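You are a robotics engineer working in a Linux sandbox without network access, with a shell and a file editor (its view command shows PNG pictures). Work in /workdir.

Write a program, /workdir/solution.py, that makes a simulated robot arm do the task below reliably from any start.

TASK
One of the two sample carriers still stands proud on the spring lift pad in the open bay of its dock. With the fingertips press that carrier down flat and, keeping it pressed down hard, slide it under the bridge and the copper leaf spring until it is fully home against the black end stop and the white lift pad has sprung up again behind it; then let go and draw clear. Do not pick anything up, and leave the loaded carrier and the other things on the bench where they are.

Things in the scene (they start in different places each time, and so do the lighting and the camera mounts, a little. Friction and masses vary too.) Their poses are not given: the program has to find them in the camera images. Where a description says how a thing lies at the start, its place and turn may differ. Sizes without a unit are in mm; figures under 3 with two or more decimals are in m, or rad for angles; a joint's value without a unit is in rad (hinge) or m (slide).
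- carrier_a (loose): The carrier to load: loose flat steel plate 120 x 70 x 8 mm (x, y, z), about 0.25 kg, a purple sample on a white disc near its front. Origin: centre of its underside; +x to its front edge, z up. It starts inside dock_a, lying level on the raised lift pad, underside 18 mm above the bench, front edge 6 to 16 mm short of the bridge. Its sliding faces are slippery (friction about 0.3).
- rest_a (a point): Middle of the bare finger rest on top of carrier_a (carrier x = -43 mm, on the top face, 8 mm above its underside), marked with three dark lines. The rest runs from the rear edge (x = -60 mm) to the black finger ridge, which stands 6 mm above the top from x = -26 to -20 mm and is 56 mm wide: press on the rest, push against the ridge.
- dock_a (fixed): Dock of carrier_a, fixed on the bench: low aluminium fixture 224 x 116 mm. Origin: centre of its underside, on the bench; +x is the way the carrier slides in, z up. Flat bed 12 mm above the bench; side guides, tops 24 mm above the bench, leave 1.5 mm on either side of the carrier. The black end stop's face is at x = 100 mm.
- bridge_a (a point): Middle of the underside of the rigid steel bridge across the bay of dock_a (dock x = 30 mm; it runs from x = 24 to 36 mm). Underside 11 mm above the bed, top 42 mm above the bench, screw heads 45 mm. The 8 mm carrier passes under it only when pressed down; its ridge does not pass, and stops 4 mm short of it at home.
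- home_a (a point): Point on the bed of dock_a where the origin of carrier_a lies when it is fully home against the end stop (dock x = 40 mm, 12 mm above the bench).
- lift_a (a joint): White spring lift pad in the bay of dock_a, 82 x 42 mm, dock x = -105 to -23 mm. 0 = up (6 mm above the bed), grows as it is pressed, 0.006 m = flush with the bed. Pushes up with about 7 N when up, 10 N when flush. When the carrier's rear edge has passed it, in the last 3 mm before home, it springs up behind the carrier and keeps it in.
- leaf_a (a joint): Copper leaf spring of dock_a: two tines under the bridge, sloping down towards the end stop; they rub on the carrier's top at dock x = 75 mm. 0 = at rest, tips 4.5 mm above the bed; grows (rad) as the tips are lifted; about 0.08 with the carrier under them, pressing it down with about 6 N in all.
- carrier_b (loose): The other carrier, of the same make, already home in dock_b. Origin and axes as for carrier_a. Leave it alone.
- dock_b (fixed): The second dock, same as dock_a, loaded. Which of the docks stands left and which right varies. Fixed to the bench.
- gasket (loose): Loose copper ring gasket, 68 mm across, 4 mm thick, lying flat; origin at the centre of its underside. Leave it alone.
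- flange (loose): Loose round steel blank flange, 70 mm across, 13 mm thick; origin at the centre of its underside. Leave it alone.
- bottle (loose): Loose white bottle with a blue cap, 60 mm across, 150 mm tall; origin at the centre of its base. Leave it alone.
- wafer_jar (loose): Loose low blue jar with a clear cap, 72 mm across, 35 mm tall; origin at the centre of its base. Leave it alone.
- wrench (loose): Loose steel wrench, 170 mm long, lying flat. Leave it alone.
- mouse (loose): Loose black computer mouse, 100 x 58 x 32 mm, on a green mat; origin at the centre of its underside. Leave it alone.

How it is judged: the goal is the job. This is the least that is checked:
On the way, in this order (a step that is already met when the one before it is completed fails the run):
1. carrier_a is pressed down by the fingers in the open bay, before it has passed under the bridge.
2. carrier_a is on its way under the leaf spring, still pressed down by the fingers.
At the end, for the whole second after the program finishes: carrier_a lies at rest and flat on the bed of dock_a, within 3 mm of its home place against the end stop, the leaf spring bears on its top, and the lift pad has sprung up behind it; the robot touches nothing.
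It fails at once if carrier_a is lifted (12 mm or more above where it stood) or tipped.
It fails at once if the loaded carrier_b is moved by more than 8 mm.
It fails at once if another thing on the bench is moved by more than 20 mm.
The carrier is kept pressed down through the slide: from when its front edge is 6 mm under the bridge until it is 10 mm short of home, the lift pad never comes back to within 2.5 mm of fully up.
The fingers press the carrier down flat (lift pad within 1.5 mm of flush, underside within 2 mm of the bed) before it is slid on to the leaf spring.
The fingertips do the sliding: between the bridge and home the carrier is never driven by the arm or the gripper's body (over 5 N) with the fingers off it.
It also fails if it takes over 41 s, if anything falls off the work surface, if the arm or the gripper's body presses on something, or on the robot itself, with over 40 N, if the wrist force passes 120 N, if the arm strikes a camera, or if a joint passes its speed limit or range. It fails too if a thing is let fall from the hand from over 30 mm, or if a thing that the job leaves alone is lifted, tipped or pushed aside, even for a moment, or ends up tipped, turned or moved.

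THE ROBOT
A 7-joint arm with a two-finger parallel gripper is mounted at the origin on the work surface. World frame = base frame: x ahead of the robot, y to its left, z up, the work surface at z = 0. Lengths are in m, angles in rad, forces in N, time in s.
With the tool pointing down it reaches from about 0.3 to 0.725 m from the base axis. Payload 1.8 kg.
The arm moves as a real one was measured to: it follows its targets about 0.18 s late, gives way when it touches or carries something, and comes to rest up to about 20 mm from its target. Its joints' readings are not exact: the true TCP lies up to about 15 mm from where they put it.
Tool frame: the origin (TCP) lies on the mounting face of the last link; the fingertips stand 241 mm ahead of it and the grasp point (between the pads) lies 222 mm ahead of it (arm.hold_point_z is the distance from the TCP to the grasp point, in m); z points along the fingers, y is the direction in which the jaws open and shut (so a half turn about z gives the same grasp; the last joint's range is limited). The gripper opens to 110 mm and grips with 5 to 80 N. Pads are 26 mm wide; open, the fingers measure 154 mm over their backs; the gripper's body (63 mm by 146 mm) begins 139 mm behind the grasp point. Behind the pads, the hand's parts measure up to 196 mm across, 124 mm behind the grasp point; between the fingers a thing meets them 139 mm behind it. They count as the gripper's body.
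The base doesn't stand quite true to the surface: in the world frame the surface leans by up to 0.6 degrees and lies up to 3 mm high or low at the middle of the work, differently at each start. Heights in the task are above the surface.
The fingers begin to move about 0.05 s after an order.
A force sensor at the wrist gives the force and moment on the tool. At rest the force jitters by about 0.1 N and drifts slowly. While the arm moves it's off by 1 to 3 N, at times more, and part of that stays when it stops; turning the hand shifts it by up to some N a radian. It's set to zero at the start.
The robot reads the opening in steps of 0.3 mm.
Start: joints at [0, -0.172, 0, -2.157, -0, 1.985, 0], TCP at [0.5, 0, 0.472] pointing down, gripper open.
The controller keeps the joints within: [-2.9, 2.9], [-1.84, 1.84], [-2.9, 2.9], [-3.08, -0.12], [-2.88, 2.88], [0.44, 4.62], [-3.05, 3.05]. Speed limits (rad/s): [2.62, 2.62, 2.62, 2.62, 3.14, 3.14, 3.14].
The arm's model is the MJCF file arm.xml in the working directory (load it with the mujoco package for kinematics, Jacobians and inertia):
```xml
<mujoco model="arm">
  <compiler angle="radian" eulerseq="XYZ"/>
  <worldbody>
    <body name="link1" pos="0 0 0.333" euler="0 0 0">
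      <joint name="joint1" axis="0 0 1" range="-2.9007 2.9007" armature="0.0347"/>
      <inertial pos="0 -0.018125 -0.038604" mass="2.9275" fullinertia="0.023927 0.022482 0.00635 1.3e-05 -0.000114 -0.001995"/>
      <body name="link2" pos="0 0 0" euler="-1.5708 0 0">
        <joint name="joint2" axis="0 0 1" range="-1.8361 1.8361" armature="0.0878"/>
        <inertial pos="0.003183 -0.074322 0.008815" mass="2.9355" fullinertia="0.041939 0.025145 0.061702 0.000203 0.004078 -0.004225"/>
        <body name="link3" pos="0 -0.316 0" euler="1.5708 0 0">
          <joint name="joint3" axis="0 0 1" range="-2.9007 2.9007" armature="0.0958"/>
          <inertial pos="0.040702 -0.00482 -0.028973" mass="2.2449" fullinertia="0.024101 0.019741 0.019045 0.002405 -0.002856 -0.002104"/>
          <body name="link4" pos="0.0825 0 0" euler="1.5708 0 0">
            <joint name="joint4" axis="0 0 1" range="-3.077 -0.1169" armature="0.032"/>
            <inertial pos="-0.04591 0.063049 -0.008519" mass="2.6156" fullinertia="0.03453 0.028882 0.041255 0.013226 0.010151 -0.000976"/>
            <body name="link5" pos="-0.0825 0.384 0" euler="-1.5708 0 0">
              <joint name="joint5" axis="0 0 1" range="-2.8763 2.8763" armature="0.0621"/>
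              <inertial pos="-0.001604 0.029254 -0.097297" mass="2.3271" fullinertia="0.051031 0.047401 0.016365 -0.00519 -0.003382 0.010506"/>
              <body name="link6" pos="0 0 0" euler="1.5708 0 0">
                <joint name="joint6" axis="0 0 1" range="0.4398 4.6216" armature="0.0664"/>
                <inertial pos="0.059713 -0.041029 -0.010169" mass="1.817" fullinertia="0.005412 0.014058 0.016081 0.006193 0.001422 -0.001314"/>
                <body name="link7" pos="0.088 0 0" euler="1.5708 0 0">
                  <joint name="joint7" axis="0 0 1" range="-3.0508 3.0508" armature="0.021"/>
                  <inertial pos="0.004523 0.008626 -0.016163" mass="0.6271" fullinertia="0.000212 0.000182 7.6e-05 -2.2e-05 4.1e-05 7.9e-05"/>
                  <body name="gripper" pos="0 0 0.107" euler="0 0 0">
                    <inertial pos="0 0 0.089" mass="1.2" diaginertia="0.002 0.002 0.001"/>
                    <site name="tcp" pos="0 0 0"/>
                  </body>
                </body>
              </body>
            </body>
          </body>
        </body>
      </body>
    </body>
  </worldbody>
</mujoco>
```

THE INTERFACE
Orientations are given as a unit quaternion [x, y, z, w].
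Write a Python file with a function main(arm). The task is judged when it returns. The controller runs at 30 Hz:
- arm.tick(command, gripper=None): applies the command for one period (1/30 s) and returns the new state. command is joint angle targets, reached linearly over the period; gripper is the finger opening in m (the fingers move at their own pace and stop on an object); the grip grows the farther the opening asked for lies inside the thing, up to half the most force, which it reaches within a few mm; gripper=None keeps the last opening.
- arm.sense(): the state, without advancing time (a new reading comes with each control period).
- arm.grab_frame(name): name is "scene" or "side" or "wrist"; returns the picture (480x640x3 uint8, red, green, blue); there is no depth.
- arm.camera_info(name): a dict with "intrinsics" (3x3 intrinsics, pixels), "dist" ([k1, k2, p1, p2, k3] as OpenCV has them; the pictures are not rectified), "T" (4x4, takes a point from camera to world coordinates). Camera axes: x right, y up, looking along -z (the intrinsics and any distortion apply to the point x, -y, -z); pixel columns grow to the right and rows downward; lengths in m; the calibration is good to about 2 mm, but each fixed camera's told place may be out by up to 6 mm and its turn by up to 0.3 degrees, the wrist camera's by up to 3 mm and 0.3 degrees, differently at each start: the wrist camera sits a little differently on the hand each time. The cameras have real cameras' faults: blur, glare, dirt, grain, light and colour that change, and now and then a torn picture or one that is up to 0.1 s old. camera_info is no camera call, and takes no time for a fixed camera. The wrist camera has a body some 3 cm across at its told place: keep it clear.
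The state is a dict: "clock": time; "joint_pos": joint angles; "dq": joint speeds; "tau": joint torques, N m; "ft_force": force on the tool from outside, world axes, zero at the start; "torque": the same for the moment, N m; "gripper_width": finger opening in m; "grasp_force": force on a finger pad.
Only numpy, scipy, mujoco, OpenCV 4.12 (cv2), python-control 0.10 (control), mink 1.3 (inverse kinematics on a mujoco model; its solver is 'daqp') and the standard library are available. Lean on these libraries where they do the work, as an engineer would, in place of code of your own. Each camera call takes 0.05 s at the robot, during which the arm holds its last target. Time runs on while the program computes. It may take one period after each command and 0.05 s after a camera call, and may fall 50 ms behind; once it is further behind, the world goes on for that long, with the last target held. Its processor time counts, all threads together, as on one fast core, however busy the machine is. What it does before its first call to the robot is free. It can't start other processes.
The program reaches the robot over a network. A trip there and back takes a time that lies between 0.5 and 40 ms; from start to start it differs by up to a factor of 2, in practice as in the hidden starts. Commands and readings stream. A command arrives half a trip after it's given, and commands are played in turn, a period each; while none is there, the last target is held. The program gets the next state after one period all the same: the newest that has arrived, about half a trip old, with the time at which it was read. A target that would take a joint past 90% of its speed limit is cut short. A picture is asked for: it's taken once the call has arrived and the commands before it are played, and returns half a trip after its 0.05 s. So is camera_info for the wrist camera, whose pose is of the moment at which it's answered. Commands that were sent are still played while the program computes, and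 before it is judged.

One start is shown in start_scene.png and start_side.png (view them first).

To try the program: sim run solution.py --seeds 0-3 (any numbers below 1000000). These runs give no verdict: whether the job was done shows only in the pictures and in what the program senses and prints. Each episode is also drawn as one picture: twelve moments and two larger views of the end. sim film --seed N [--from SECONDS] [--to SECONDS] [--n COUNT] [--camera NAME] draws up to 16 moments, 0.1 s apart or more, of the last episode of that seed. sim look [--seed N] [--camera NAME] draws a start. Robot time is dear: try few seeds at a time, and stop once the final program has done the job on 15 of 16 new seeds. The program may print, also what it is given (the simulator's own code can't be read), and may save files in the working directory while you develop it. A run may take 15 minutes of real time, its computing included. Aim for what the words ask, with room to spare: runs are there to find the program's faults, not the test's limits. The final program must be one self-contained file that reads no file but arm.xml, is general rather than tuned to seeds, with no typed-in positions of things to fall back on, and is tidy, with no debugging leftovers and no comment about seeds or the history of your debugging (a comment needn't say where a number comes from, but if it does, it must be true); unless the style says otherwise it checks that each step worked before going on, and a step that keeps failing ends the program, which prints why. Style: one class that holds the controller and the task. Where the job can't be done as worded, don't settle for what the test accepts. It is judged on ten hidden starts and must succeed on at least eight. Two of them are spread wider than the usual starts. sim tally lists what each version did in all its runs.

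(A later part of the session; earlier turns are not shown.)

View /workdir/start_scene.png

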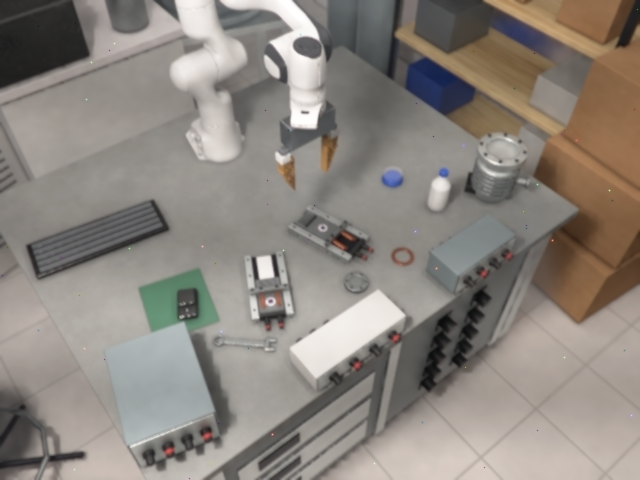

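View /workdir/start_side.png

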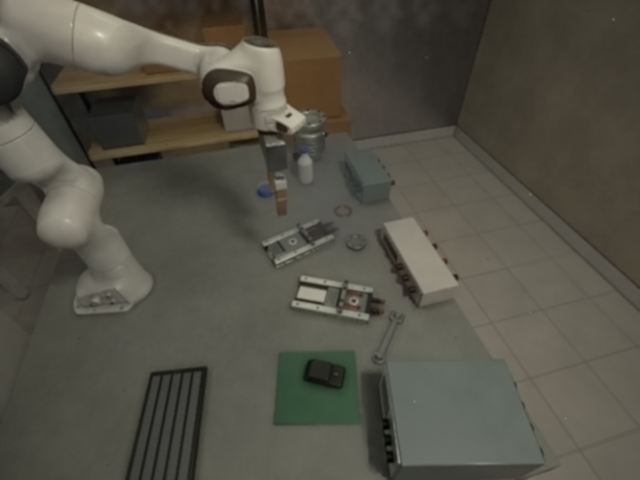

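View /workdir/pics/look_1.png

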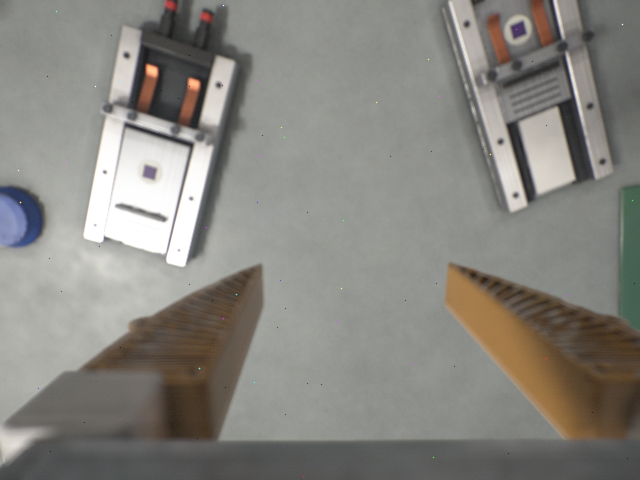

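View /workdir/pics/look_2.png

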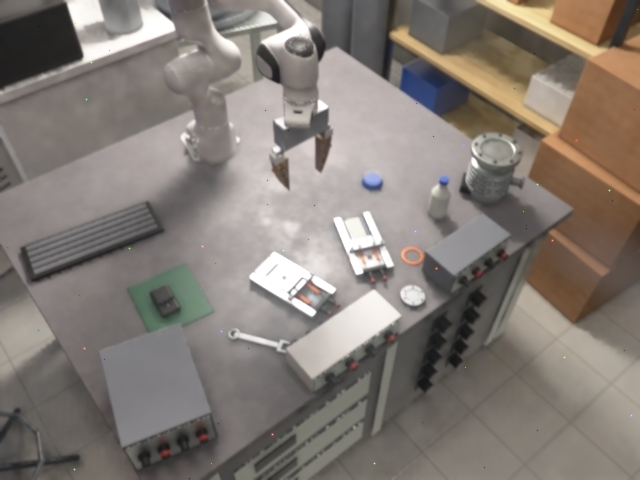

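```bash
cd /workdir; mkdir -p dev; for s in 1 2 3 4 5 6 7 8 9 10 11 12; do p=$(sim look --seed $s --camera wrist | sed 's/picture: //'); cp $p dev/lw_$s.png; done
python -c "
import cv2,numpy as np
im=[cv2.resize(cv2.imread(f'dev/lw_{s}.png'),(480,360),interpolation=cv2.INTER_AREA) for s in range(1,13)]
cv2.imwrite('dev/m.png',np.vstack([np.hstack(im[i:i+4]) for i in (0,4,8)]))"
```

View /workdir/dev/m.png

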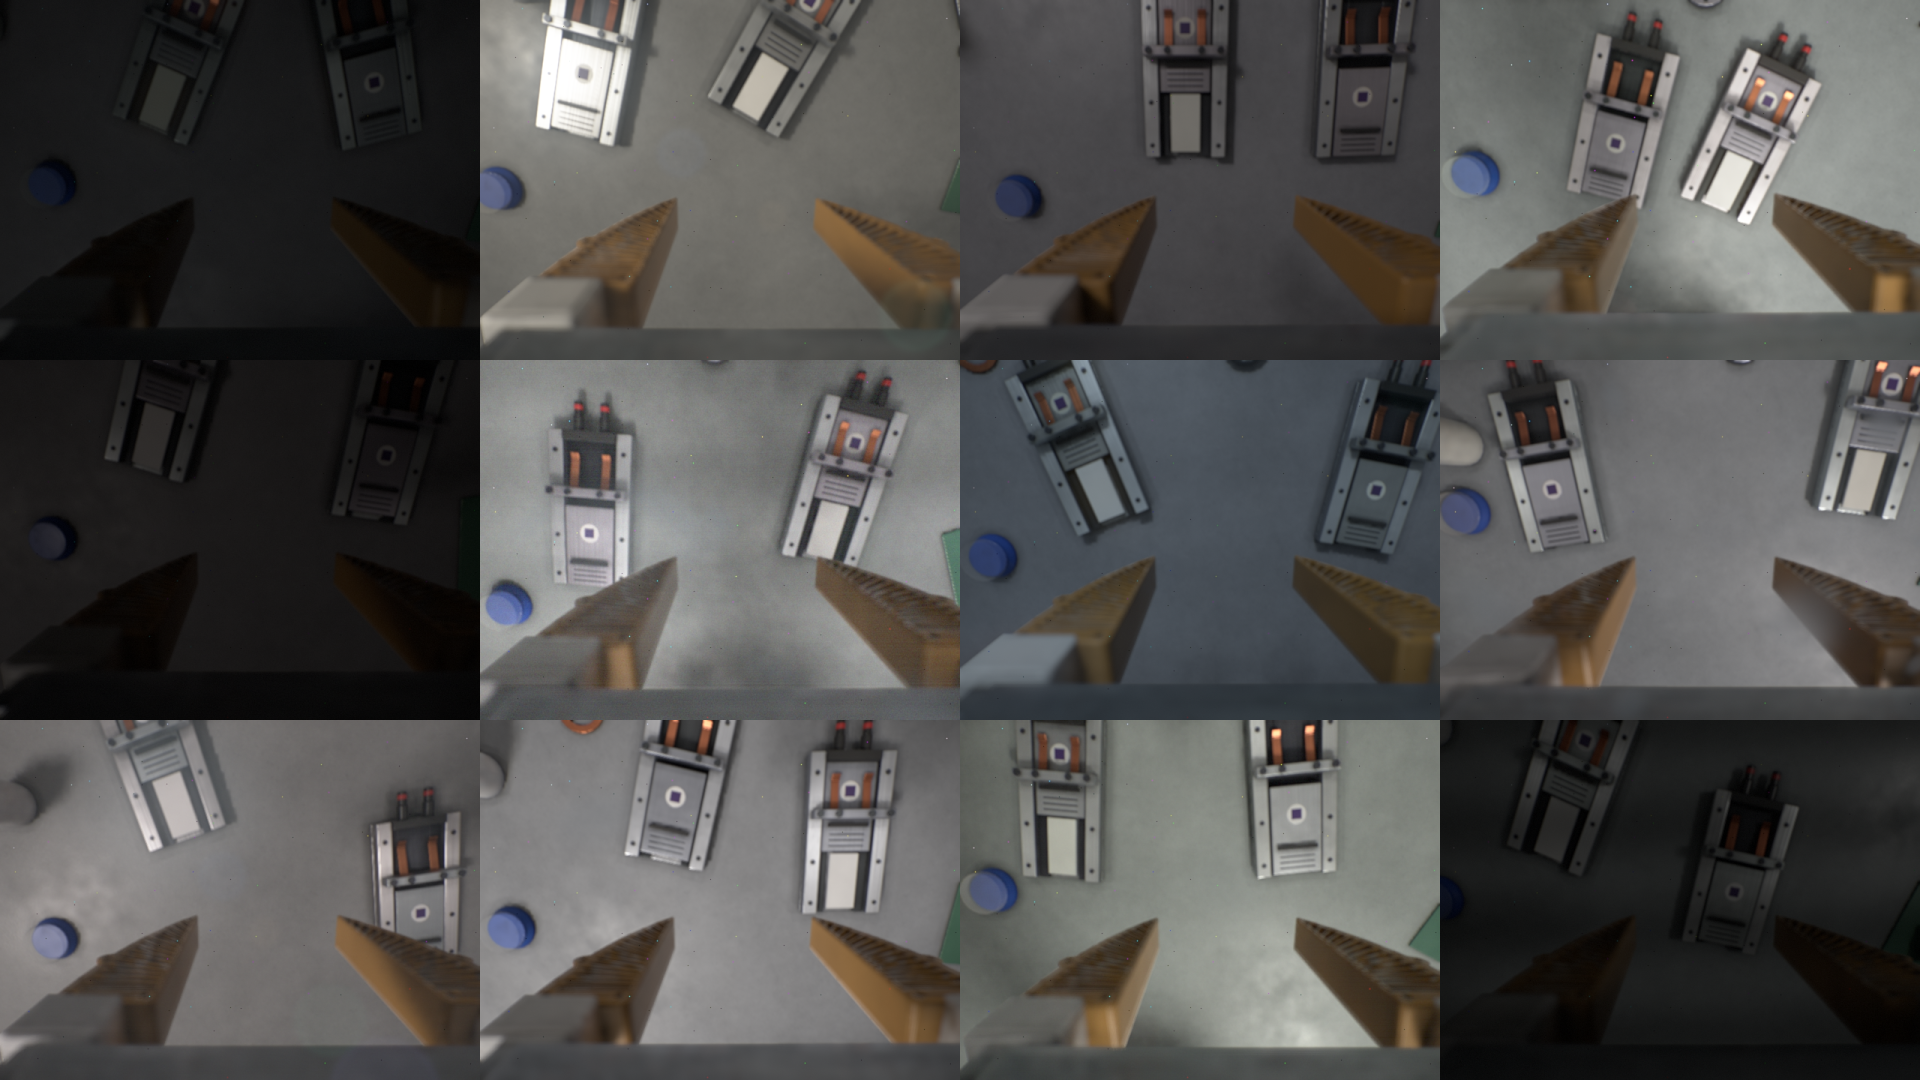

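```bash
cd /workdir; cat > dev/probe1.py <<'E'
import numpy as np, mujoco, cv2, pickle, time
from scipy.spatial.transform import Rotation as Rot
m=mujoco.MjModel.from_xml_path('arm.xml'); d=mujoco.MjData(m)
def fk(q):
    d.qpos[:]=q; mujoco.mj_kinematics(m,d); mujoco.mj_comPos(m,d)
    T=np.eye(4); T[:3,:3]=d.site_xmat[0].reshape(3,3); T[:3,3]=d.site_xpos[0]; return T
def ik(p,R,q):
    q=q.copy()
    for _ in range(30):
        T=fk(q); J=np.zeros((6,7)); mujoco.mj_jacSite(m,d,J[:3],J[3:],0)
        e=np.r_[p-T[:3,3],Rot.from_matrix(R@T[:3,:3].T).as_rotvec()]
        q+=np.linalg.pinv(J)@e
        if np.abs(e).max()<1e-6:break
    return q
def main(arm):
    np.set_printoptions(precision=4,suppress=True)
    s=arm.sense(); q=np.array(s['joint_pos']); T0=fk(q); print(s,T0)
    log=[];shots=[]
    def shot(n):
        im=arm.grab_frame(n); ci=arm.camera_info(n); s=arm.sense()
        shots.append((n,im,ci,s))
        if n=='wrist': print(s['clock'],np.linalg.inv(fk(s['joint_pos']))@np.array(ci['T']))
    for n in ('scene','side','wrist'): shot(n); print(n,shots[-1][2])
    for p,g,yaw in (([0.58,0,0.55],0.11,0),([0.52,0.12,0.40],0.02,0),([0.52,-0.12,0.40],0.0,0),([0.50,-0.12,0.34],0.03,0.3)):
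        q1=ik(np.array(p),Rot.from_euler('z',yaw).as_matrix()@T0[:3,:3],q)
        for i in range(75):
            u=min(1,(i+1)/45); u=u**3*(10-15*u+6*u*u); c=q+(q1-q)*u
            s=arm.tick(c,g); log.append((c,s))
        q=q1; print(p,fk(s['joint_pos'])[:3,3],np.array(s['joint_pos'])-q,s['ft_force'])
        shot('wrist');shot('wrist')
    pickle.dump((log,shots),open(f'dev/p1_{int(time.time()*1000)}.pkl','wb'))
E
sim run dev/probe1.py --seeds 0-1; ls dev
```

```text
seed 0: ran (12.0 s)
  peaks (forces smoothed over 0.04 s; joint_speed as a share of its limit): {'wrist_N': 1.32, 'joint_speed': 0.21}
  printed:
    {'clock': 0.0, 'joint_pos': array([-0.    , -0.1688,  0.    , -2.1577, -0.    ,  1.9851,  0.    ]), 'dq': array([-0.0018, -0.0005, -0.0012, -0.0001,  0.0009,  0.0025,  0.0002]), 'tau': array([ -0.2038, -27.6658,  -0.3266,  25.4751,   0.7263,   2.7422,
             0.0535]), 'ft_force': array([0., 0., 0.]), 'torque': array([-0.0019, -0.0012, -0.0029]), 'grasp_force': 0.0, 'gripper_width': 0.11049} [[ 1.     -0.     -0.0037  0.5003]
     [-0.     -1.      0.      0.    ]
     [-0.0037 -0.     -1.      0.4705]
     [ 0.      0.      0.      1.    ]]
    scene {'intrinsics': array([[605.5,   0. , 315.6],
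           [  0. , 605.5, 248.2],
           [  0. ,   0. ,   1. ]]), 'dist': array([0.0188, 0.    , 0.    , 0.    , 0.    ]), 'T': array([[ 0.6065, -0.6181,  0.5002,  1.4927],
           [ 0.7951,  0.4662, -0.388 , -0.7293],
           [ 0.0067,  0.633 ,  0.7741,  1.4375],
           [ 0.    ,  0.    ,  0.    ,  1.    ]])}
    side {'intrinsics': array([[349.6933,   0.    , 320.8467],
           [  0.    , 349.48  , 244.4067],
           [  0.    ,   0.    ,   1.    ]]), 'dist': array([0., 0., 0., 0., 0.]), 'T': array([[ 0.9721,  0.1644, -0.1674,  0.4207],
           [-0.2346,  0.6923, -0.6824, -0.8262],
           [ 0.0037,  0.7026,  0.7116,  0.8598],
           [ 0.    ,  0.    ,  0.    ,  1.    ]])}
    0.175 [[-0.0002  0.9759  0.2182  0.0713]
     [ 1.      0.0003 -0.0004 -0.0229]
     [-0.0004  0.2182 -0.9759  0.0198]
     [ 0.      0.      0.      1.    ]]
    wrist {'intrinsics': array([[388.57,   0.  , 314.81],
           [  0.  , 388.52, 244.15],
           [  0.  ,   0.  ,   1.  ]]), 'dist': array([-0.0498,  0.0519, -0.0003,  0.0008, -0.0152]), 'T': array([[-0.0001,  0.9751,  0.2218,  0.5714],
           [-1.    , -0.0002,  0.0003,  0.0229],
           [ 0.0004, -0.2218,  0.9751,  0.4505],
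           [ 0.    ,  0.    ,  0.    ,  1.    ]])}
    [0.58, 0, 0.55] [0.5766 0.     0.5433] [ 0.     -0.0148 -0.     -0.0375  0.      0.0318 -0.    ] [-0.0192  0.2053 -0.3094]
    2.7417 [[-0.0001  0.9759  0.2182  0.0713]
     [ 1.      0.0002 -0.0004 -0.0229]
     [-0.0004  0.2182 -0.9759  0.0198]
     [ 0.      0.      0.      1.    ]]
    2.8083 [[-0.0002  0.9759  0.2182  0.0713]
     [ 1.      0.0002 -0.0004 -0.0229]
     [-0.0004  0.2182 -0.9759  0.0198]
     [ 0.      0.      0.      1.    ]]
    [0.52, 0.12, 0.4] [0.5266 0.1203 0.3938] [ 0.0015  0.0301 -0.0032  0.0245 -0.002  -0.0141 -0.0207] [-0.1261 -0.0221 -0.3116]
    5.375 [[-0.0001  0.9759  0.2182  0.0713]
     [ 1.      0.0002 -0.0004 -0.0229]
     [-0.0004  0.2182 -0.9759  0.0198]
     [ 0.      0.      0.      1.    ]]
    5.4417 [[-0.0001  0.9759  0.2182  0.0713]
     [ 1.      0.0002 -0.0004 -0.0229]
     [-0.0004  0.2182 -0.9759  0.0198]
     [ 0.      0.      0.      1.    ]]
    [0.52, -0.12, 0.4] [ 0.5266 -0.1204  0.3936] [ 0.003   0.0301 -0.0016  0.0239  0.0021 -0.0131  0.0206] [ 0.1292  0.3349 -0.0852]
    8.0167 [[-0.0001  0.9759  0.2182  0.0713]
     [ 1.      0.0002 -0.0004 -0.0229]
     [-0.0004  0.2182 -0.9759  0.0198]
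     [ 0.      0.      0.      1.    ]]
    8.075 [[-0.0001  0.9759  0.2182  0.0713]
     [ 1.      0.0002 -0.0004 -0.0229]
     [-0.0004  0.2182 -0.9759  0.0198]
     [ 0.      0.      0.      1.    ]]
    [0.5, -0.12, 0.34] [ 0.5012 -0.1159  0.3386] [ 0.0065  0.0052  0.0019  0.006  -0.0007 -0.0153  0.0257] [-0.7809 -0.1208  0.173 ]
    10.6417 [[-0.0001  0.9759  0.2182  0.0713]
     [ 1.      0.0002 -0.0004 -0.0229]
     [-0.0004  0.2182 -0.9759  0.0198]
     [ 0.      0.      0.      1.    ]]
    10.7 [[-0.0001  0.9759  0.2182  0.0713]
     [ 1.      0.0002 -0.0003 -0.0229]
     [-0.0004  0.2182 -0.9759  0.0198]
     [ 0.      0.      0.      1.    ]]
seed 1: ran (12.02 s, 0.05 s of it while the program computed)
  peaks (forces smoothed over 0.04 s; joint_speed as a share of its limit): {'wrist_N': 1.34, 'joint_speed': 0.21}
  printed:
    {'clock': 0.0, 'joint_pos': array([ 0.    , -0.1688,  0.    , -2.1577,  0.    ,  1.9851, -0.    ]), 'dq': array([-0.0015,  0.    ,  0.0017,  0.0009,  0.001 ,  0.0014,  0.001 ]), 'tau': array([ -0.0367, -27.3717,  -0.1156,  25.5963,   0.7894,   2.7886,
             0.052 ]), 'ft_force': array([0., 0., 0.]), 'torque': array([ 0.0029, -0.0065,  0.0019]), 'grasp_force': 0.0, 'gripper_width': 0.11049} [[ 1.      0.     -0.0037  0.5003]
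     [ 0.     -1.      0.      0.    ]
     [-0.0037 -0.     -1.      0.4705]
     [ 0.      0.      0.      1.    ]]
    scene {'intrinsics': array([[605.5,   0. , 315.6],
           [  0. , 605.5, 248.2],
           [  0. ,   0. ,   1. ]]), 'dist': array([0.0188, 0.    , 0.    , 0.    , 0.    ]), 'T': array([[ 0.6181, -0.5985,  0.5096,  1.5068],
           [ 0.7861,  0.4694, -0.4022, -0.7419],
           [ 0.0015,  0.6492,  0.7606,  1.3933],
           [ 0.    ,  0.    ,  0.    ,  1.    ]])}
    side {'intrinsics': array([[349.6933,   0.    , 320.8467],
           [  0.    , 349.48  , 244.4067],
           [  0.    ,   0.    ,   1.    ]]), 'dist': array([0., 0., 0., 0., 0.]), 'T': array([[ 0.9655,  0.2063, -0.1589,  0.4274],
           [-0.2589,  0.6957, -0.6701, -0.8066],
           [-0.0277,  0.6881,  0.7251,  0.8776],
           [ 0.    ,  0.    ,  0.    ,  1.    ]])}
    0.2167 [[-0.0001  0.9759  0.2182  0.0713]
     [ 1.      0.0002 -0.0004 -0.0229]
     [-0.0004  0.2182 -0.9759  0.0198]
     [ 0.      0.      0.      1.    ]]
    wrist {'intrinsics': array([[388.57,   0.  , 314.81],
           [  0.  , 388.52, 244.15],
           [  0.  ,   0.  ,   1.  ]]), 'dist': array([-0.0498,  0.0519, -0.0003,  0.0008, -0.0152]), 'T': array([[-0.0001,  0.9751,  0.2218,  0.5714],
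           [-1.    , -0.0002,  0.0003,  0.0229],
           [ 0.0004, -0.2218,  0.9751,  0.4505],
           [ 0.    ,  0.    ,  0.    ,  1.    ]])}
    [0.58, 0, 0.55] [ 0.5766 -0.      0.5433] [ 0.     -0.0148 -0.     -0.0374  0.      0.0318  0.    ] [-0.048   0.1385 -0.0547]
    2.7833 [[-0.0001  0.9759  0.2182  0.0713]
     [ 1.      0.0002 -0.0003 -0.0229]
     [-0.0004  0.2182 -0.9759  0.0198]
     [ 0.      0.      0.      1.    ]]
    2.8417 [[-0.0001  0.9759  0.2182  0.0713]
     [ 1.      0.0002 -0.0004 -0.0229]
     [-0.0004  0.2182 -0.9759  0.0198]
     [ 0.      0.      0.      1.    ]]
    [0.52, 0.12, 0.4] [0.5266 0.1203 0.3938] [ 0.0015  0.0301 -0.0032  0.0245 -0.002  -0.0141 -0.0207] [ 0.1286  0.0726 -0.0429]
    5.4083 [[-0.0002  0.9759  0.2182  0.0713]
     [ 1.      0.0002 -0.0003 -0.0229]
     [-0.0004  0.2182 -0.9759  0.0198]
     [ 0.      0.      0.      1.    ]]
    5.4667 [[-0.0002  0.9759  0.2182  0.0713]
     [ 1.      0.0002 -0.0003 -0.0229]
     [-0.0004  0.2182 -0.9759  0.0198]
     [ 0.      0.      0.      1.    ]]
    [0.52, -0.12, 0.4] [ 0.5266 -0.1204  0.3936] [ 0.003   0.0301 -0.0016  0.0239  0.0021 -0.0131  0.0206] [ 0.2324 -0.0176  0.0261]
    8.0333 [[-0.0001  0.9759  0.2182  0.0713]
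     [ 1.      0.0002 -0.0004 -0.0229]
     [-0.0004  0.2182 -0.9759  0.0198]
     [ 0.      0.      0.      1.    ]]
    8.0917 [[-0.0002  0.9759  0.2182  0.0713]
     [ 1.      0.0002 -0.0003 -0.0229]
     [-0.0004  0.2182 -0.9759  0.0198]
     [ 0.      0.      0.      1.    ]]
    [0.5, -0.12, 0.34] [ 0.5012 -0.1159  0.3386] [ 0.0065  0.0052  0.0019  0.006  -0.0007 -0.0153  0.0257] [0.1829 0.3661 0.017 ]
    10.6583 [[-0.0002  0.9759  0.2182  0.0713]
     [ 1.      0.0002 -0.0004 -0.0229]
     [-0.0004  0.2182 -0.9759  0.0198]
     [ 0.      0.      0.      1.    ]]
    10.7167 [[-0.0002  0.9759  0.2182  0.0713]
     [ 1.      0.0003 -0.0004 -0.0229]
     [-0.0004  0.2182 -0.9759  0.0198]
     [ 0.      0.      0.      1.    ]]
seed 0 drawn, picture: /workdir/pics/film_2_0.png
seed 1 drawn, picture: /workdir/pics/film_2_1.png
2 run
lw_1.png
lw_10.png
lw_11.png
lw_12.png
lw_2.png
lw_3.png
lw_4.png
lw_5.png
lw_6.png
lw_7.png
lw_8.png
lw_9.png
m.png
p1_1799216979136.pkl
p1_1799216980121.pkl
probe1.py
```

```bash
cd /workdir; python -c "
import cv2,numpy as np,pickle,glob
rows=[]
for f in sorted(glob.glob('dev/p1_*.pkl')):
    log,sh=pickle.load(open(f,'rb'))
    rows+= [cv2.cvtColor(sh[i][1],cv2.COLOR_RGB2BGR) for i in (3,5,7,9)]
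    print([round(s[1].mean(),1) for s in sh],[s[3]['gripper_width'] for s in sh])
rows[4:]=[np.clip(r*3.0,0,255).astype('uint8') if r.mean()<50 else r for r in rows[4:]]
cv2.imwrite('dev/m.png',np.vstack([np.hstack(rows[i:i+3]) for i in (0,3)]+[np.hstack(rows[6:8]+[rows[7]*0])]))
np.set_printoptions(precision=4,suppress=True,linewidth=200)
for c,s in log[75:150:3]: print(round(s['clock'],2),c-s['joint_pos'],s['dq'][[1,3]],s['ft_force'])
"
```

View /workdir/dev/m.png

```text
[np.float64(124.4), np.float64(121.1), np.float64(19.7), np.float64(19.5), np.float64(19.5), np.float64(21.1), np.float64(21.1), np.float64(20.6), np.float64(20.6), np.float64(21.5), np.float64(21.5)] [0.11049, 0.11049, 0.11049, 0.10991, 0.10991, 0.02001, 0.02001, 0.00058, 0.00058, 0.02987, 0.02987]
[np.float64(120.7), np.float64(121.3), np.float64(132.1), np.float64(129.8), np.float64(129.8), np.float64(136.9), np.float64(136.9), np.float64(136.6), np.float64(136.6), np.float64(138.8), np.float64(138.8)] [0.11049, 0.11049, 0.11049, 0.10991, 0.10991, 0.02001, 0.02001, 0.00058, 0.00058, 0.02987, 0.02987]
2.84 [ 0.      0.0148  0.      0.0374 -0.     -0.0318  0.    ] [-0.0004  0.    ] [ 0.1627  0.121  -0.3099]
2.94 [ 0.0007  0.0144  0.0007  0.0346 -0.     -0.0294  0.0014] [-0.001  0.001] [ 0.1793  0.1835 -0.2496]
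3.04 [ 0.0034  0.0129  0.0032  0.0237  0.0001 -0.0199  0.0066] [ 0.0008 -0.0005] [-0.1322  0.1683 -0.1358]
3.14 [ 0.0085  0.0091  0.0083  0.0017  0.0002 -0.0009  0.0172] [0.0163 0.0002] [ 0.0374 -0.2435  0.0979]
3.24 [ 0.0143  0.0014  0.0152 -0.0321  0.0003  0.0284  0.0335] [ 0.0443 -0.0076] [ 0.2723 -0.795   0.7118]
3.34 [ 0.0203 -0.0088  0.0215 -0.0711  0.0005  0.0651  0.0527] [ 0.0336 -0.1282] [ 0.2169 -1.5286  0.3663]
3.44 [ 0.0247 -0.018   0.0262 -0.1024  0.0007  0.0914  0.0652] [ 0.0087 -0.2987] [ 0.0391 -0.7035  1.5798]
3.54 [ 0.0268 -0.026   0.0289 -0.1229  0.001   0.1051  0.0715] [ 0.0015 -0.4252] [ 0.9479 -0.8428 -1.1576]
3.64 [ 0.0265 -0.0339  0.0295 -0.1342  0.0012  0.1101  0.0729] [ 0.0004 -0.5013] [-0.9137 -0.3351 -1.4432]
3.74 [ 0.0242 -0.0413  0.0281 -0.1367  0.0015  0.1077  0.0703] [ 0.0008 -0.5329] [ 0.0354 -0.6749 -0.1749]
3.84 [ 0.0205 -0.0477  0.0252 -0.1312  0.0016  0.0988  0.0644] [ 0.0026 -0.5223] [1.1915 0.8057 0.3165]
3.94 [ 0.0156 -0.0528  0.0209 -0.1185  0.0018  0.0843  0.056 ] [-0.0015 -0.4786] [-0.5265  1.4225 -1.981 ]
4.04 [ 0.0103 -0.0552  0.016  -0.0997  0.0019  0.066   0.0461] [-0.0211 -0.416 ] [-0.1536  0.5139  0.0575]
4.14 [ 0.005  -0.0536  0.0109 -0.0765  0.002   0.0466  0.036 ] [-0.0472 -0.3301] [-0.2875 -0.94   -1.4996]
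4.24 [ 0.0009 -0.0487  0.0065 -0.0536  0.002   0.0295  0.0273] [-0.0613 -0.2262] [-0.2235  0.1037 -0.2195]
4.34 [-0.0014 -0.0426  0.0037 -0.0365  0.002   0.0183  0.0221] [-0.059  -0.1247] [-0.7002  0.1994 -1.008 ]
4.44 [-0.0015 -0.0372  0.0031 -0.0282  0.002   0.0145  0.0209] [-0.0461 -0.0476] [-0.1061 -0.2884 -0.357 ]
4.54 [-0.0015 -0.0333  0.0032 -0.0257  0.002   0.0141  0.0208] [-0.0296 -0.0098] [ 0.0102  0.1014 -0.19  ]
4.64 [-0.0015 -0.031   0.0032 -0.0251  0.002   0.0141  0.0207] [-0.0151 -0.0011] [0.2089 0.0549 0.0656]
4.74 [-0.0015 -0.0302  0.0032 -0.0251  0.002   0.0141  0.0207] [-0.0022  0.0006] [-0.2163  0.1665  0.0603]
4.84 [-0.0015 -0.0301  0.0032 -0.025   0.002   0.0141  0.0207] [ 0.001 -0.001] [-0.111   0.2753  0.0475]
4.94 [-0.0015 -0.0301  0.0032 -0.0248  0.002   0.0141  0.0207] [ 0.     -0.0014] [0.1066 0.0238 0.0505]
5.04 [-0.0015 -0.0301  0.0032 -0.0246  0.002   0.0141  0.0207] [-0.0001 -0.0002] [-0.2584 -0.2922 -0.1747]
5.14 [-0.0015 -0.0301  0.0032 -0.0245  0.002   0.0141  0.0207] [-0.0012 -0.0007] [-0.2332  0.0318 -0.3116]
5.24 [-0.0015 -0.0301  0.0032 -0.0245  0.002   0.0141  0.0207] [-0.0012  0.001 ] [-0.202   0.0464 -0.0513]
```

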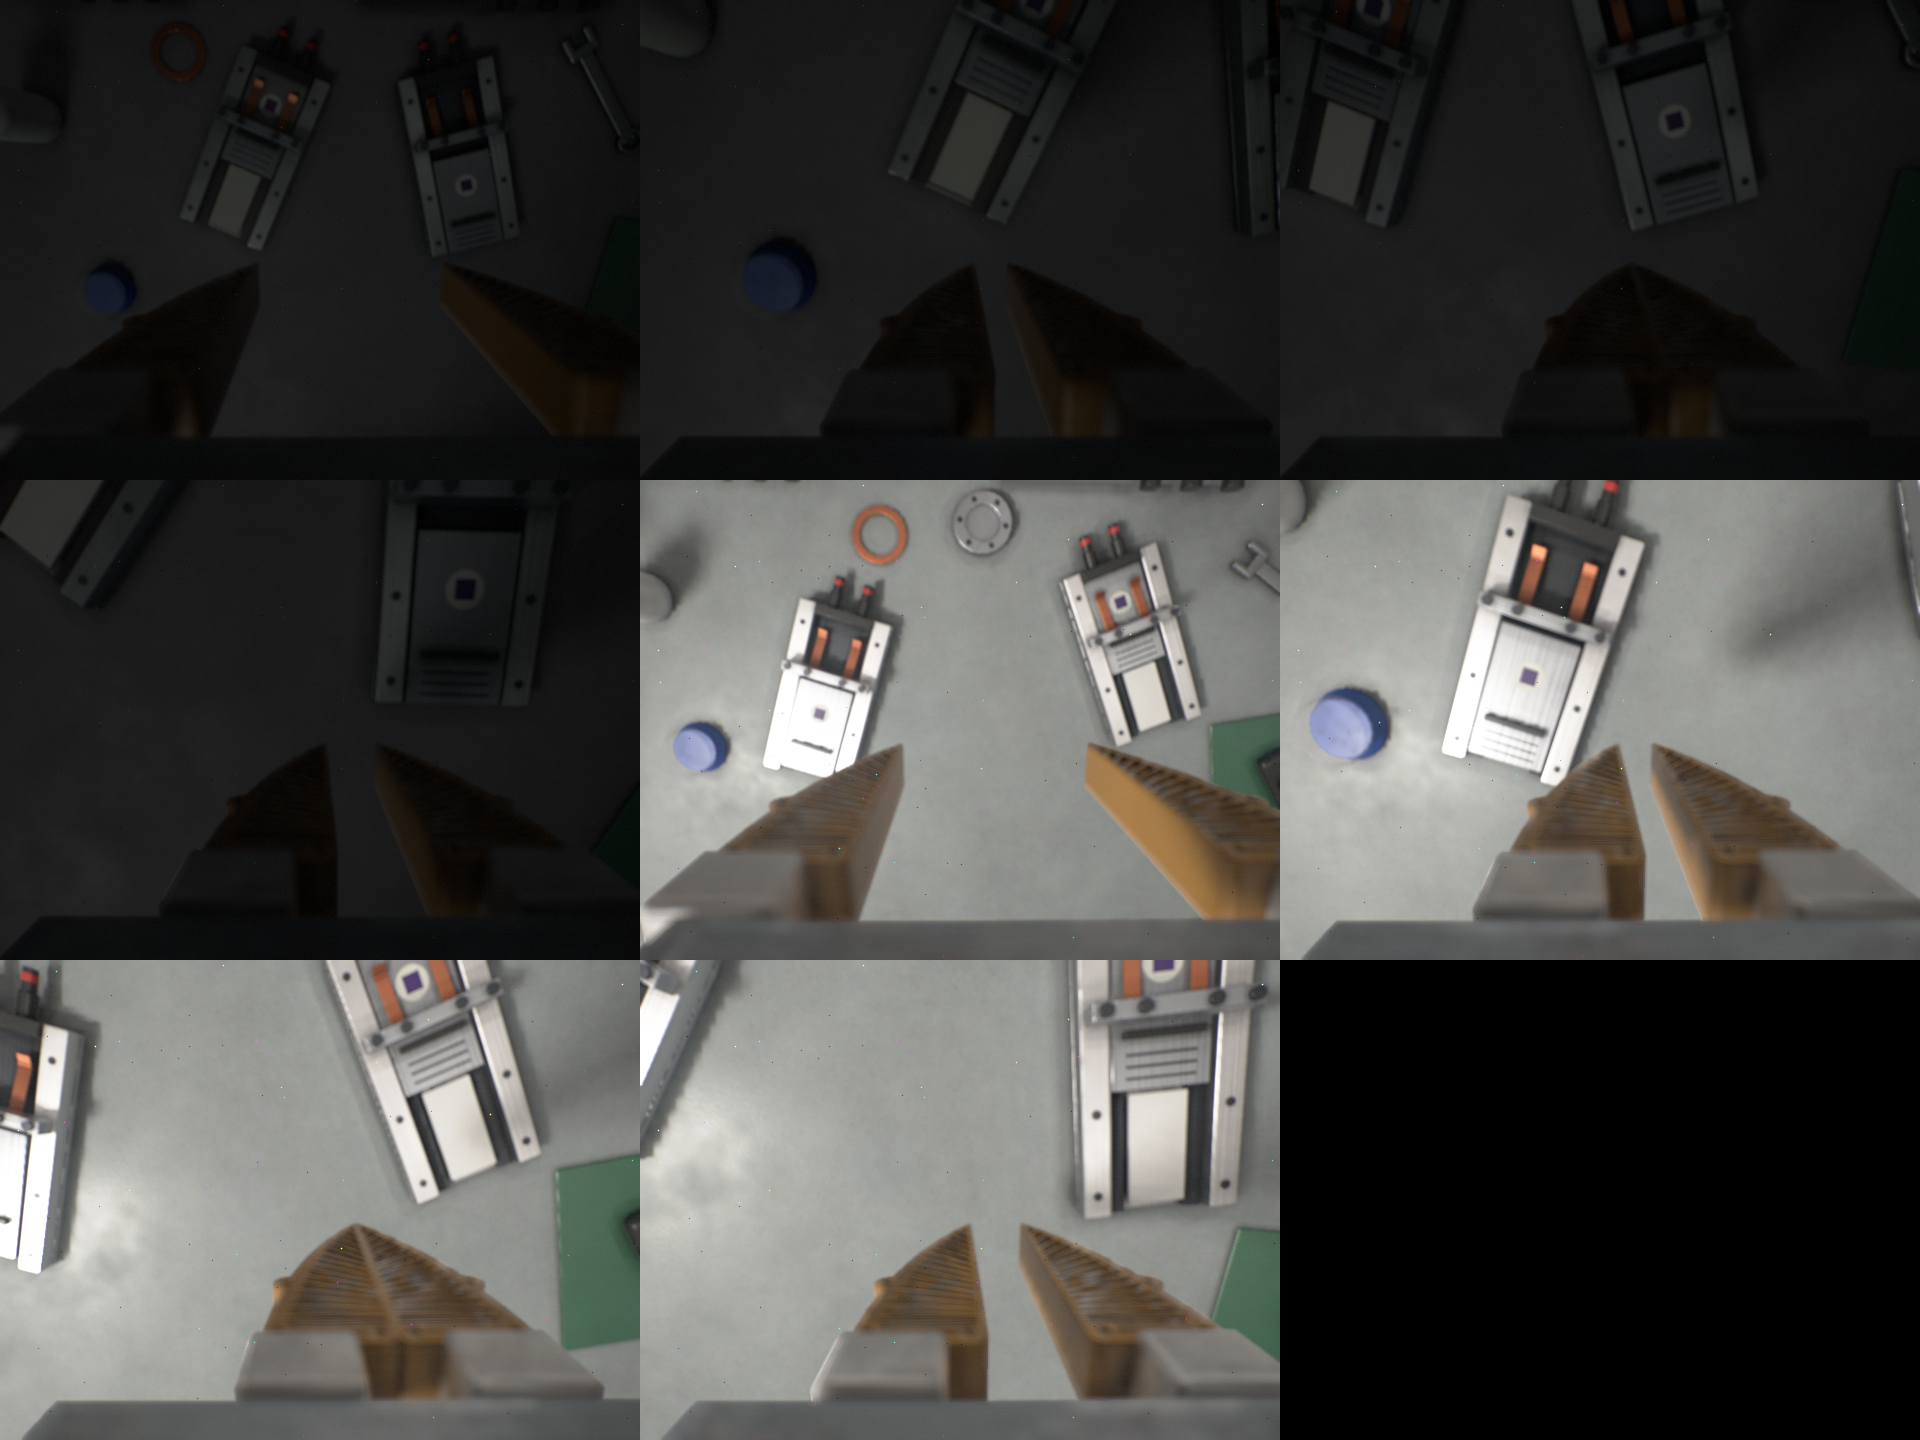

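```bash
cd /workdir; cat > dev/ident.py <<'E'
import numpy as np,pickle,glob,mujoco
np.set_printoptions(precision=3,suppress=True,linewidth=200)
m=mujoco.MjModel.from_xml_path('arm.xml'); d=mujoco.MjData(m)
for f in sorted(glob.glob('dev/p1_*.pkl')):
  log,sh=pickle.load(open(f,'rb'))
  t=np.array([s['clock'] for c,s in log]);C=np.array([c for c,s in log])
  for lag in (0,0.033,0.066,0.1):
    A=[];b=[]
    for c,s in log:
        q=s['joint_pos'];d.qpos[:]=q;d.qvel[:]=s['dq'];mujoco.mj_forward(m,d)
        J=np.zeros((6,7));mujoco.mj_jacSite(m,d,J[:3],J[3:],0)
        c=np.array([np.interp(s['clock']-lag,t,C[:,i]) for i in range(7)])
        e=c-q;v=s['dq']
        A.append(np.c_[np.diag(e),J[:3].T@J[:3]@e,J[3:].T@J[3:]@e,-np.diag(v),-J[:3].T@J[:3]@v,-J[3:].T@J[3:]@v,np.eye(7)]);b.append(s['tau']-d.qfrc_bias)
    A=np.vstack(A);b=np.concatenate(b);x=np.linalg.lstsq(A,b,rcond=None)[0]
    print(lag,x,(A@x-b).reshape(-1,7).std(0),b.reshape(-1,7).std(0))
E
python dev/ident.py
cat > dev/rect.py <<'E'
import numpy as np,pickle,glob,cv2
def proj(P,ci):
    T=np.array(ci['T']);pc=(P-T[:3,3])@T[:3,:3]*[1,-1,-1]
    return cv2.projectPoints(pc,np.zeros(3),np.zeros(3),ci['intrinsics'],ci['dist'])[0][:,0]
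out=[]
for f,k in zip(sorted(glob.glob('dev/p1_*.pkl'))*2,(3,3,7,5)):
    log,sh=pickle.load(open(f,'rb'))
    n,im,ci,s=sh[k]
    X,Y=np.meshgrid(0.78-np.arange(450)*.001,0.35-np.arange(700)*.001,indexing='ij')
    uv=proj(np.c_[X.ravel(),Y.ravel(),X.ravel()*0+.024],ci).reshape(*X.shape,2).astype('f4')
    r=cv2.remap(im,uv,None,cv2.INTER_CUBIC)
    out.append(np.clip(r*(120/im.mean()),0,255).astype('u1')[...,::-1])
cv2.imwrite('dev/m.png',np.vstack([np.hstack(out[:2]),np.hstack(out[2:])]))
E
python dev/rect.py
```

View /workdir/dev/m.png

```text
0 [ 29.136  36.87   28.333  22.906  64.14   22.735  12.283 235.276   6.934   7.03    8.072   7.912   6.559   7.601   3.174   1.884  28.421   1.544  -0.029  -0.324   0.013   0.373  -0.01    0.101
   0.   ] [0.13  0.203 0.133 0.309 0.074 0.138 0.133] [0.92  1.187 0.87  1.032 0.195 0.48  0.409]
0.033 [ 35.567  33.457  38.38   25.476  49.34   23.986  11.8   302.068  10.646   6.279   6.947   7.712   6.541   6.186   2.807   1.63   32.648   1.846  -0.002  -0.118   0.018   0.223   0.002   0.055
   0.   ] [0.09  0.132 0.092 0.198 0.058 0.085 0.083] [0.92  1.187 0.87  1.032 0.195 0.48  0.409]
0.066 [ 43.828  27.585  53.253  26.985  27.497  23.788   8.921 387.395  16.056   4.984   5.518   7.092   6.056   4.475   2.088   1.056  35.306   2.095   0.031   0.126   0.021   0.022   0.02   -0.011
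  -0.004] [0.059 0.08  0.059 0.092 0.048 0.053 0.047] [0.92  1.187 0.87  1.032 0.195 0.48  0.409]
0.1 [ 57.011  20.159  75.278  27.444  -0.579  22.148   3.693 482.019  22.86    3.277   4.179   5.817   5.158   2.248   1.14    0.375  33.213   2.059   0.072   0.39    0.015  -0.209   0.042  -0.093
  -0.01 ] [0.094 0.111 0.096 0.139 0.064 0.066 0.065] [0.92  1.187 0.87  1.032 0.195 0.48  0.409]
0 [ 25.373  37.302  26.414  22.67   75.375  23.803  13.806 235.694   4.739   6.437   8.199   7.678   6.517  -1.169   3.378   2.091  28.665   1.198  -0.23   -0.555  -0.172   0.331  -0.024   0.102
   0.001] [0.134 0.212 0.136 0.312 0.08  0.144 0.146] [0.908 1.178 0.866 1.046 0.2   0.476 0.412]
0.033 [ 31.109  33.915  35.836  25.144  61.002  25.239  13.626 303.11    8.268   5.713   7.048   7.461   6.493  -0.18    3.013   1.848  32.954   1.534  -0.203  -0.35   -0.166   0.181  -0.012   0.057
   0.001] [0.093 0.14  0.093 0.199 0.063 0.089 0.092] [0.908 1.178 0.866 1.046 0.2   0.476 0.412]
0.066 [ 38.661  28.033  49.84   26.568  39.477  25.194  11.013 389.358  13.535   4.481   5.586   6.827   6.009   1.907   2.278   1.26   35.672   1.837  -0.172  -0.106  -0.162  -0.02    0.005  -0.008
  -0.002] [0.061 0.085 0.057 0.091 0.047 0.052 0.048] [0.908 1.178 0.866 1.046 0.2   0.476 0.412]
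0.1 [ 51.128  20.546  70.636  26.957  11.592  23.665   5.983 485.428  20.245   2.881   4.212   5.559   5.121   5.062   1.297   0.539  33.631   1.873  -0.131   0.161  -0.166  -0.253   0.027  -0.089
  -0.009] [0.091 0.108 0.093 0.134 0.055 0.062 0.056] [0.908 1.178 0.866 1.046 0.2   0.476 0.412]
```

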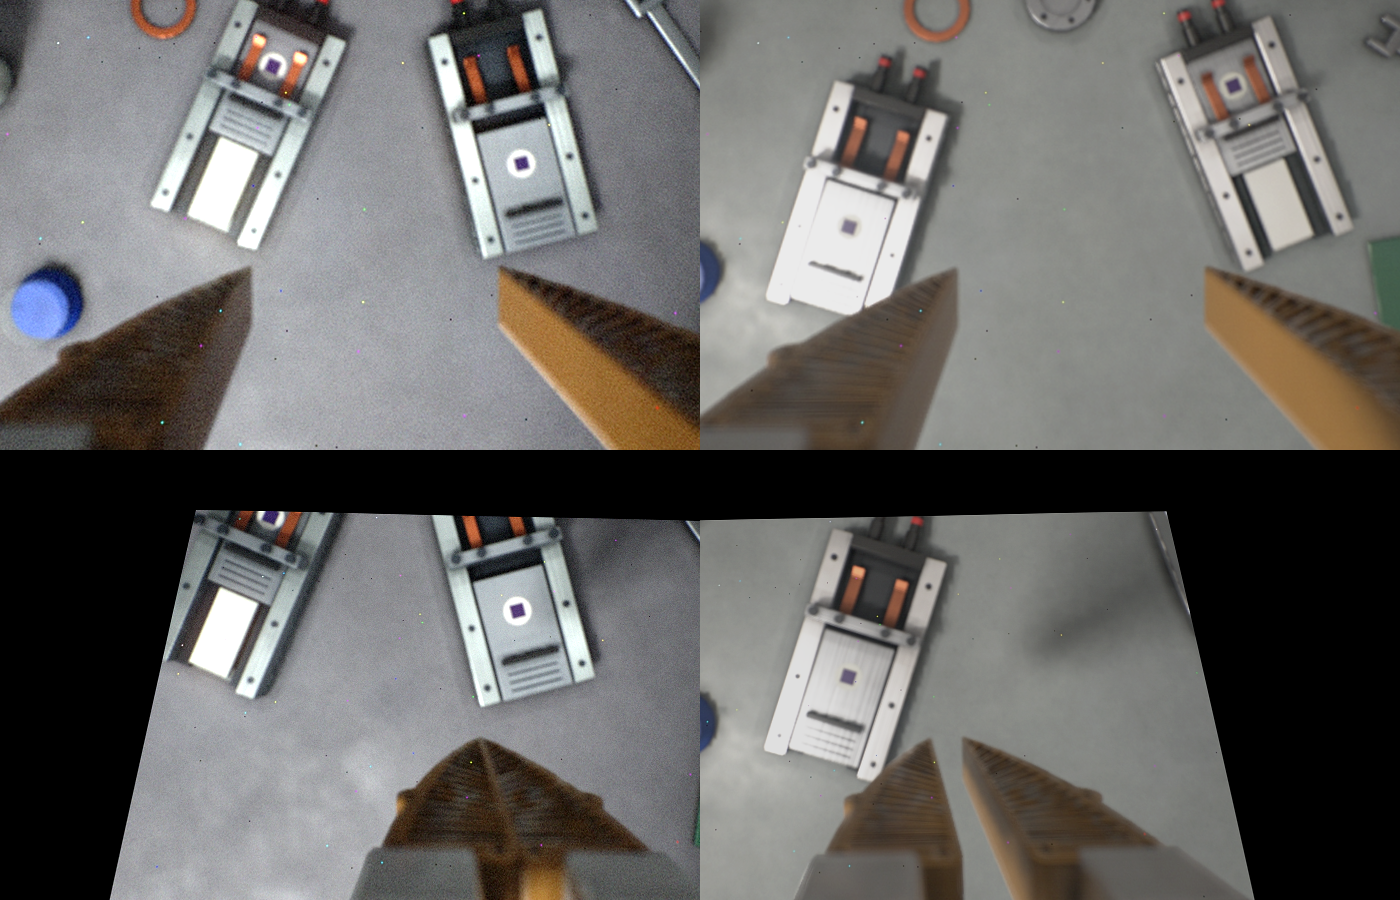

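```bash
cd /workdir; cat > dev/rect2.py <<'E'
import numpy as np,pickle,glob,cv2
from scipy.optimize import least_squares
def proj(P,ci):
    T=np.array(ci['T']);pc=(P-T[:3,3])@T[:3,:3]*[1,-1,-1]
    return cv2.projectPoints(pc,np.zeros(3),np.zeros(3),ci['intrinsics'],ci['dist'])[0][:,0]
F=sorted(glob.glob('dev/p1_*.pkl'))
out=[]
def cen(a,b,c,d_):
    P=np.array([a,b,c,d_],float);W=np.c_[.78-P[:,1]*.001,.35-P[:,0]*.001]
    v=W[0]+W[1]-W[2]-W[3];return W.mean(0),np.arctan2(v[1],v[0])
for f,k,(c,yaw),z in [(F[0],3,cen((430,38),(548,8),(483,260),(598,230)),.024),(F[1],5,cen((135,78),(247,112),(64,298),(176,333)),.024),(F[1],3,cen((465,53),(573,15),(545,269),(653,230)),.024),(F[0],3,cen((430,38),(548,8),(483,260),(598,230)),.044),(F[1],5,cen((135,78),(247,112),(64,298),(176,333)),.044)]:
    log,sh=pickle.load(open(f,'rb'))
    n,im,ci,s=sh[k]
    X,Y=np.meshgrid(.15-np.arange(840)/3000,0.07-np.arange(420)/3000,indexing='ij')
    cs,sn=np.cos(yaw),np.sin(yaw)
    uv=proj(np.c_[c[0]+cs*X.ravel()-sn*Y.ravel(),c[1]+sn*X.ravel()+cs*Y.ravel(),X.ravel()*0+z],ci).reshape(*X.shape,2).astype('f4')
    r=cv2.remap(im,uv,None,cv2.INTER_CUBIC)
    r=np.clip(r*(110/im.mean()),0,255).astype('u1')[...,::-1].copy()
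    for x in range(-120,150,20):
        cv2.putText(r,str(x),(0,(150-x)*3),0,.35,(0,255,255));r[(150-x)*3,::6]=(0,255,255)
    for y in range(-60,70,20): r[::6,(70-y)*3]=(0,255,255)
    out.append(r)
cv2.imwrite('dev/m.png',np.hstack(out))
E
python dev/rect2.py
```

View /workdir/dev/m.png

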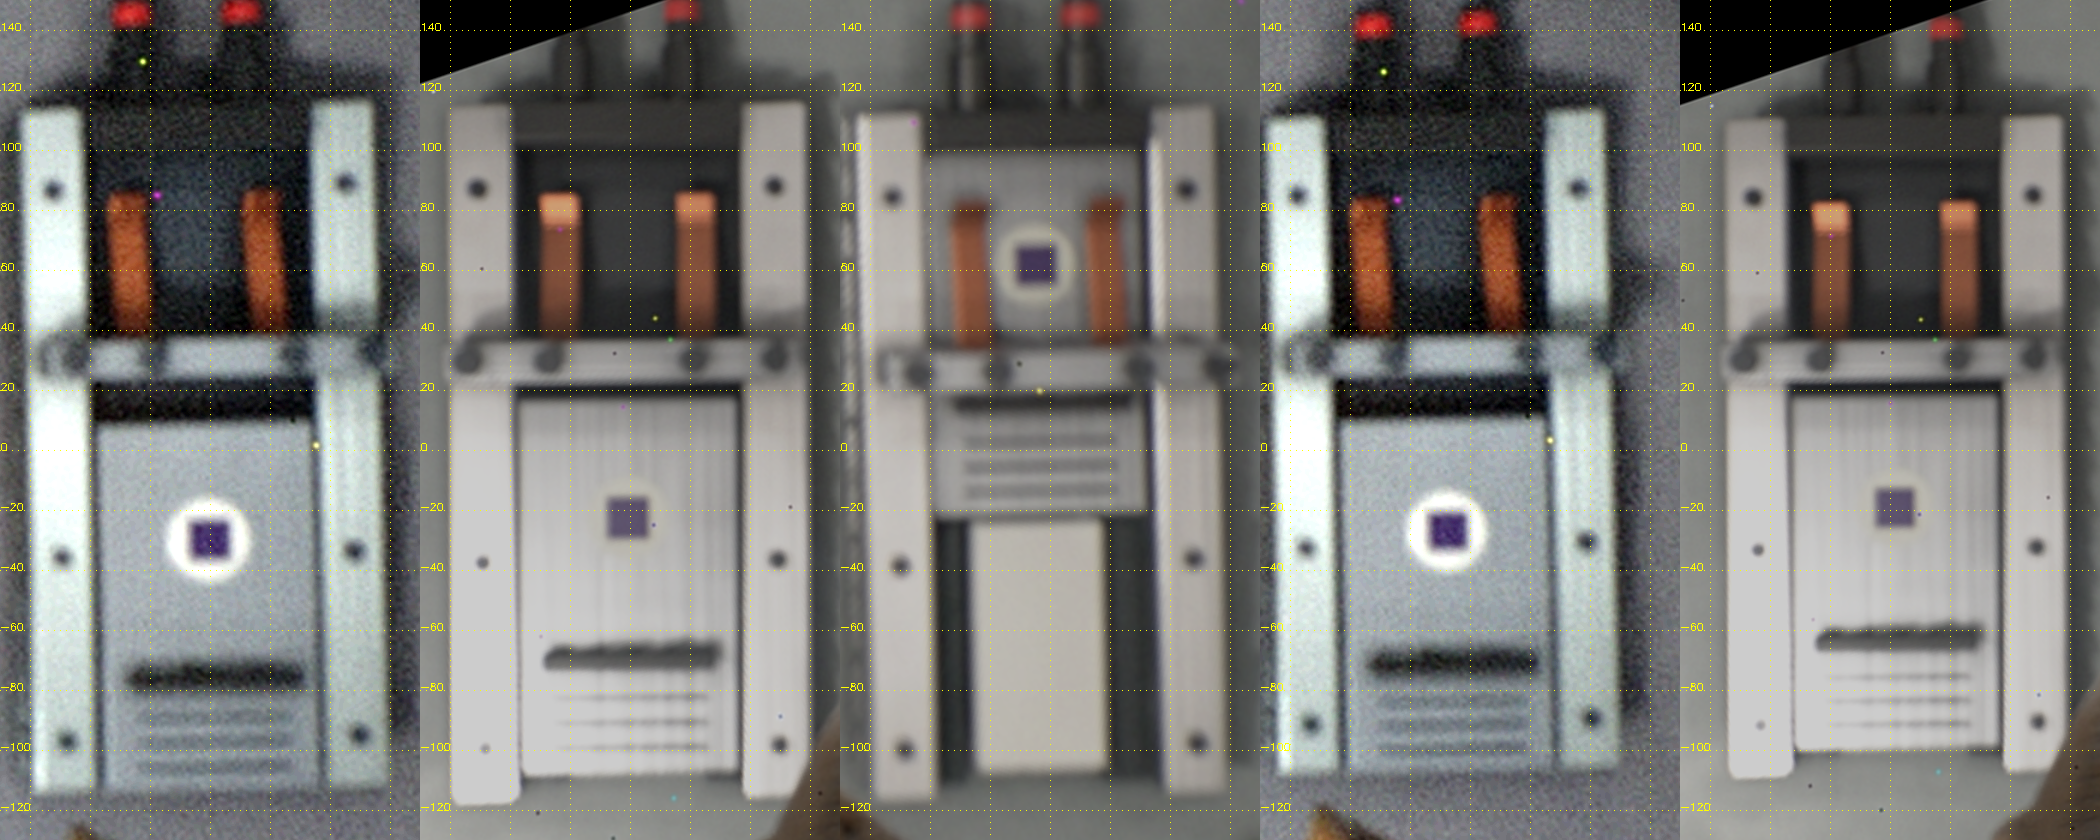

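```bash
cd /workdir; cat > dev/fric.py <<'E'
import numpy as np,pickle,glob,mujoco
np.set_printoptions(precision=3,suppress=True,linewidth=200)
m=mujoco.MjModel.from_xml_path('arm.xml'); d=mujoco.MjData(m)
for f in sorted(glob.glob('dev/p1_*.pkl')):
  log,sh=pickle.load(open(f,'rb'))
  t=np.array([s['clock'] for c,s in log]);V=np.array([s['dq'] for c,s in log]);A=np.gradient(V,t,axis=0);R=[]
  for (c,s),a in zip(log,A):
    d.qpos[:]=s['joint_pos'];d.qvel[:]=s['dq'];d.qacc[:]=a;mujoco.mj_inverse(m,d);R.append(s['tau']-d.qfrc_inverse)
  R=np.array(R)
  for j in range(7):
    k=abs(V[:,j])>.015
    if k.sum()>5: print(j,k.sum(),np.linalg.lstsq(np.c_[np.sign(V[k,j]),V[k,j],np.ones(k.sum())],R[k,j],rcond=None)[0])
E
python dev/fric.py
for s in $(seq 13 60); do p=$(sim look --seed $s --camera wrist | sed 's/picture: //'); cp $p dev/lw_$s.png; done; python -c "
import mink,inspect;print(inspect.signature(mink.solve_ik),inspect.signature(mink.FrameTask),inspect.signature(mink.PostureTask))"
```

```text
0 72 [ 0.777  1.407 -0.31 ]
1 66 [ 1.145 -0.214 -1.486]
2 71 [ 0.705  1.526 -0.047]
3 116 [1.091 0.153 1.206]
5 106 [ 0.578 -0.106  0.037]
6 110 [ 0.509 -0.054 -0.002]
0 72 [ 0.796  1.362 -0.498]
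1 66 [ 1.119 -0.228 -1.711]
2 72 [ 0.73   1.385 -0.231]
3 115 [1.111 0.141 1.148]
5 107 [ 0.592 -0.165  0.013]
6 110 [ 0.513 -0.062 -0.014]
(configuration: mink.configuration.Configuration, tasks: Sequence[mink.tasks.task.BaseTask], dt: float, solver: str, damping: float = 1e-12, safety_break: bool = False, limits: Optional[Sequence[mink.limits.limit.Limit]] = None, constraints: Optional[Sequence[mink.tasks.task.Task]] = None, **kwargs) -> numpy.ndarray (frame_name: 'str | int', frame_type: 'str', position_cost: 'npt.ArrayLike', orientation_cost: 'npt.ArrayLike', gain: 'float' = 1.0, lm_damping: 'float' = 0.0) (model: 'mujoco.MjModel', cost: 'npt.ArrayLike', gain: 'float' = 1.0, lm_damping: 'float' = 0.0)
```

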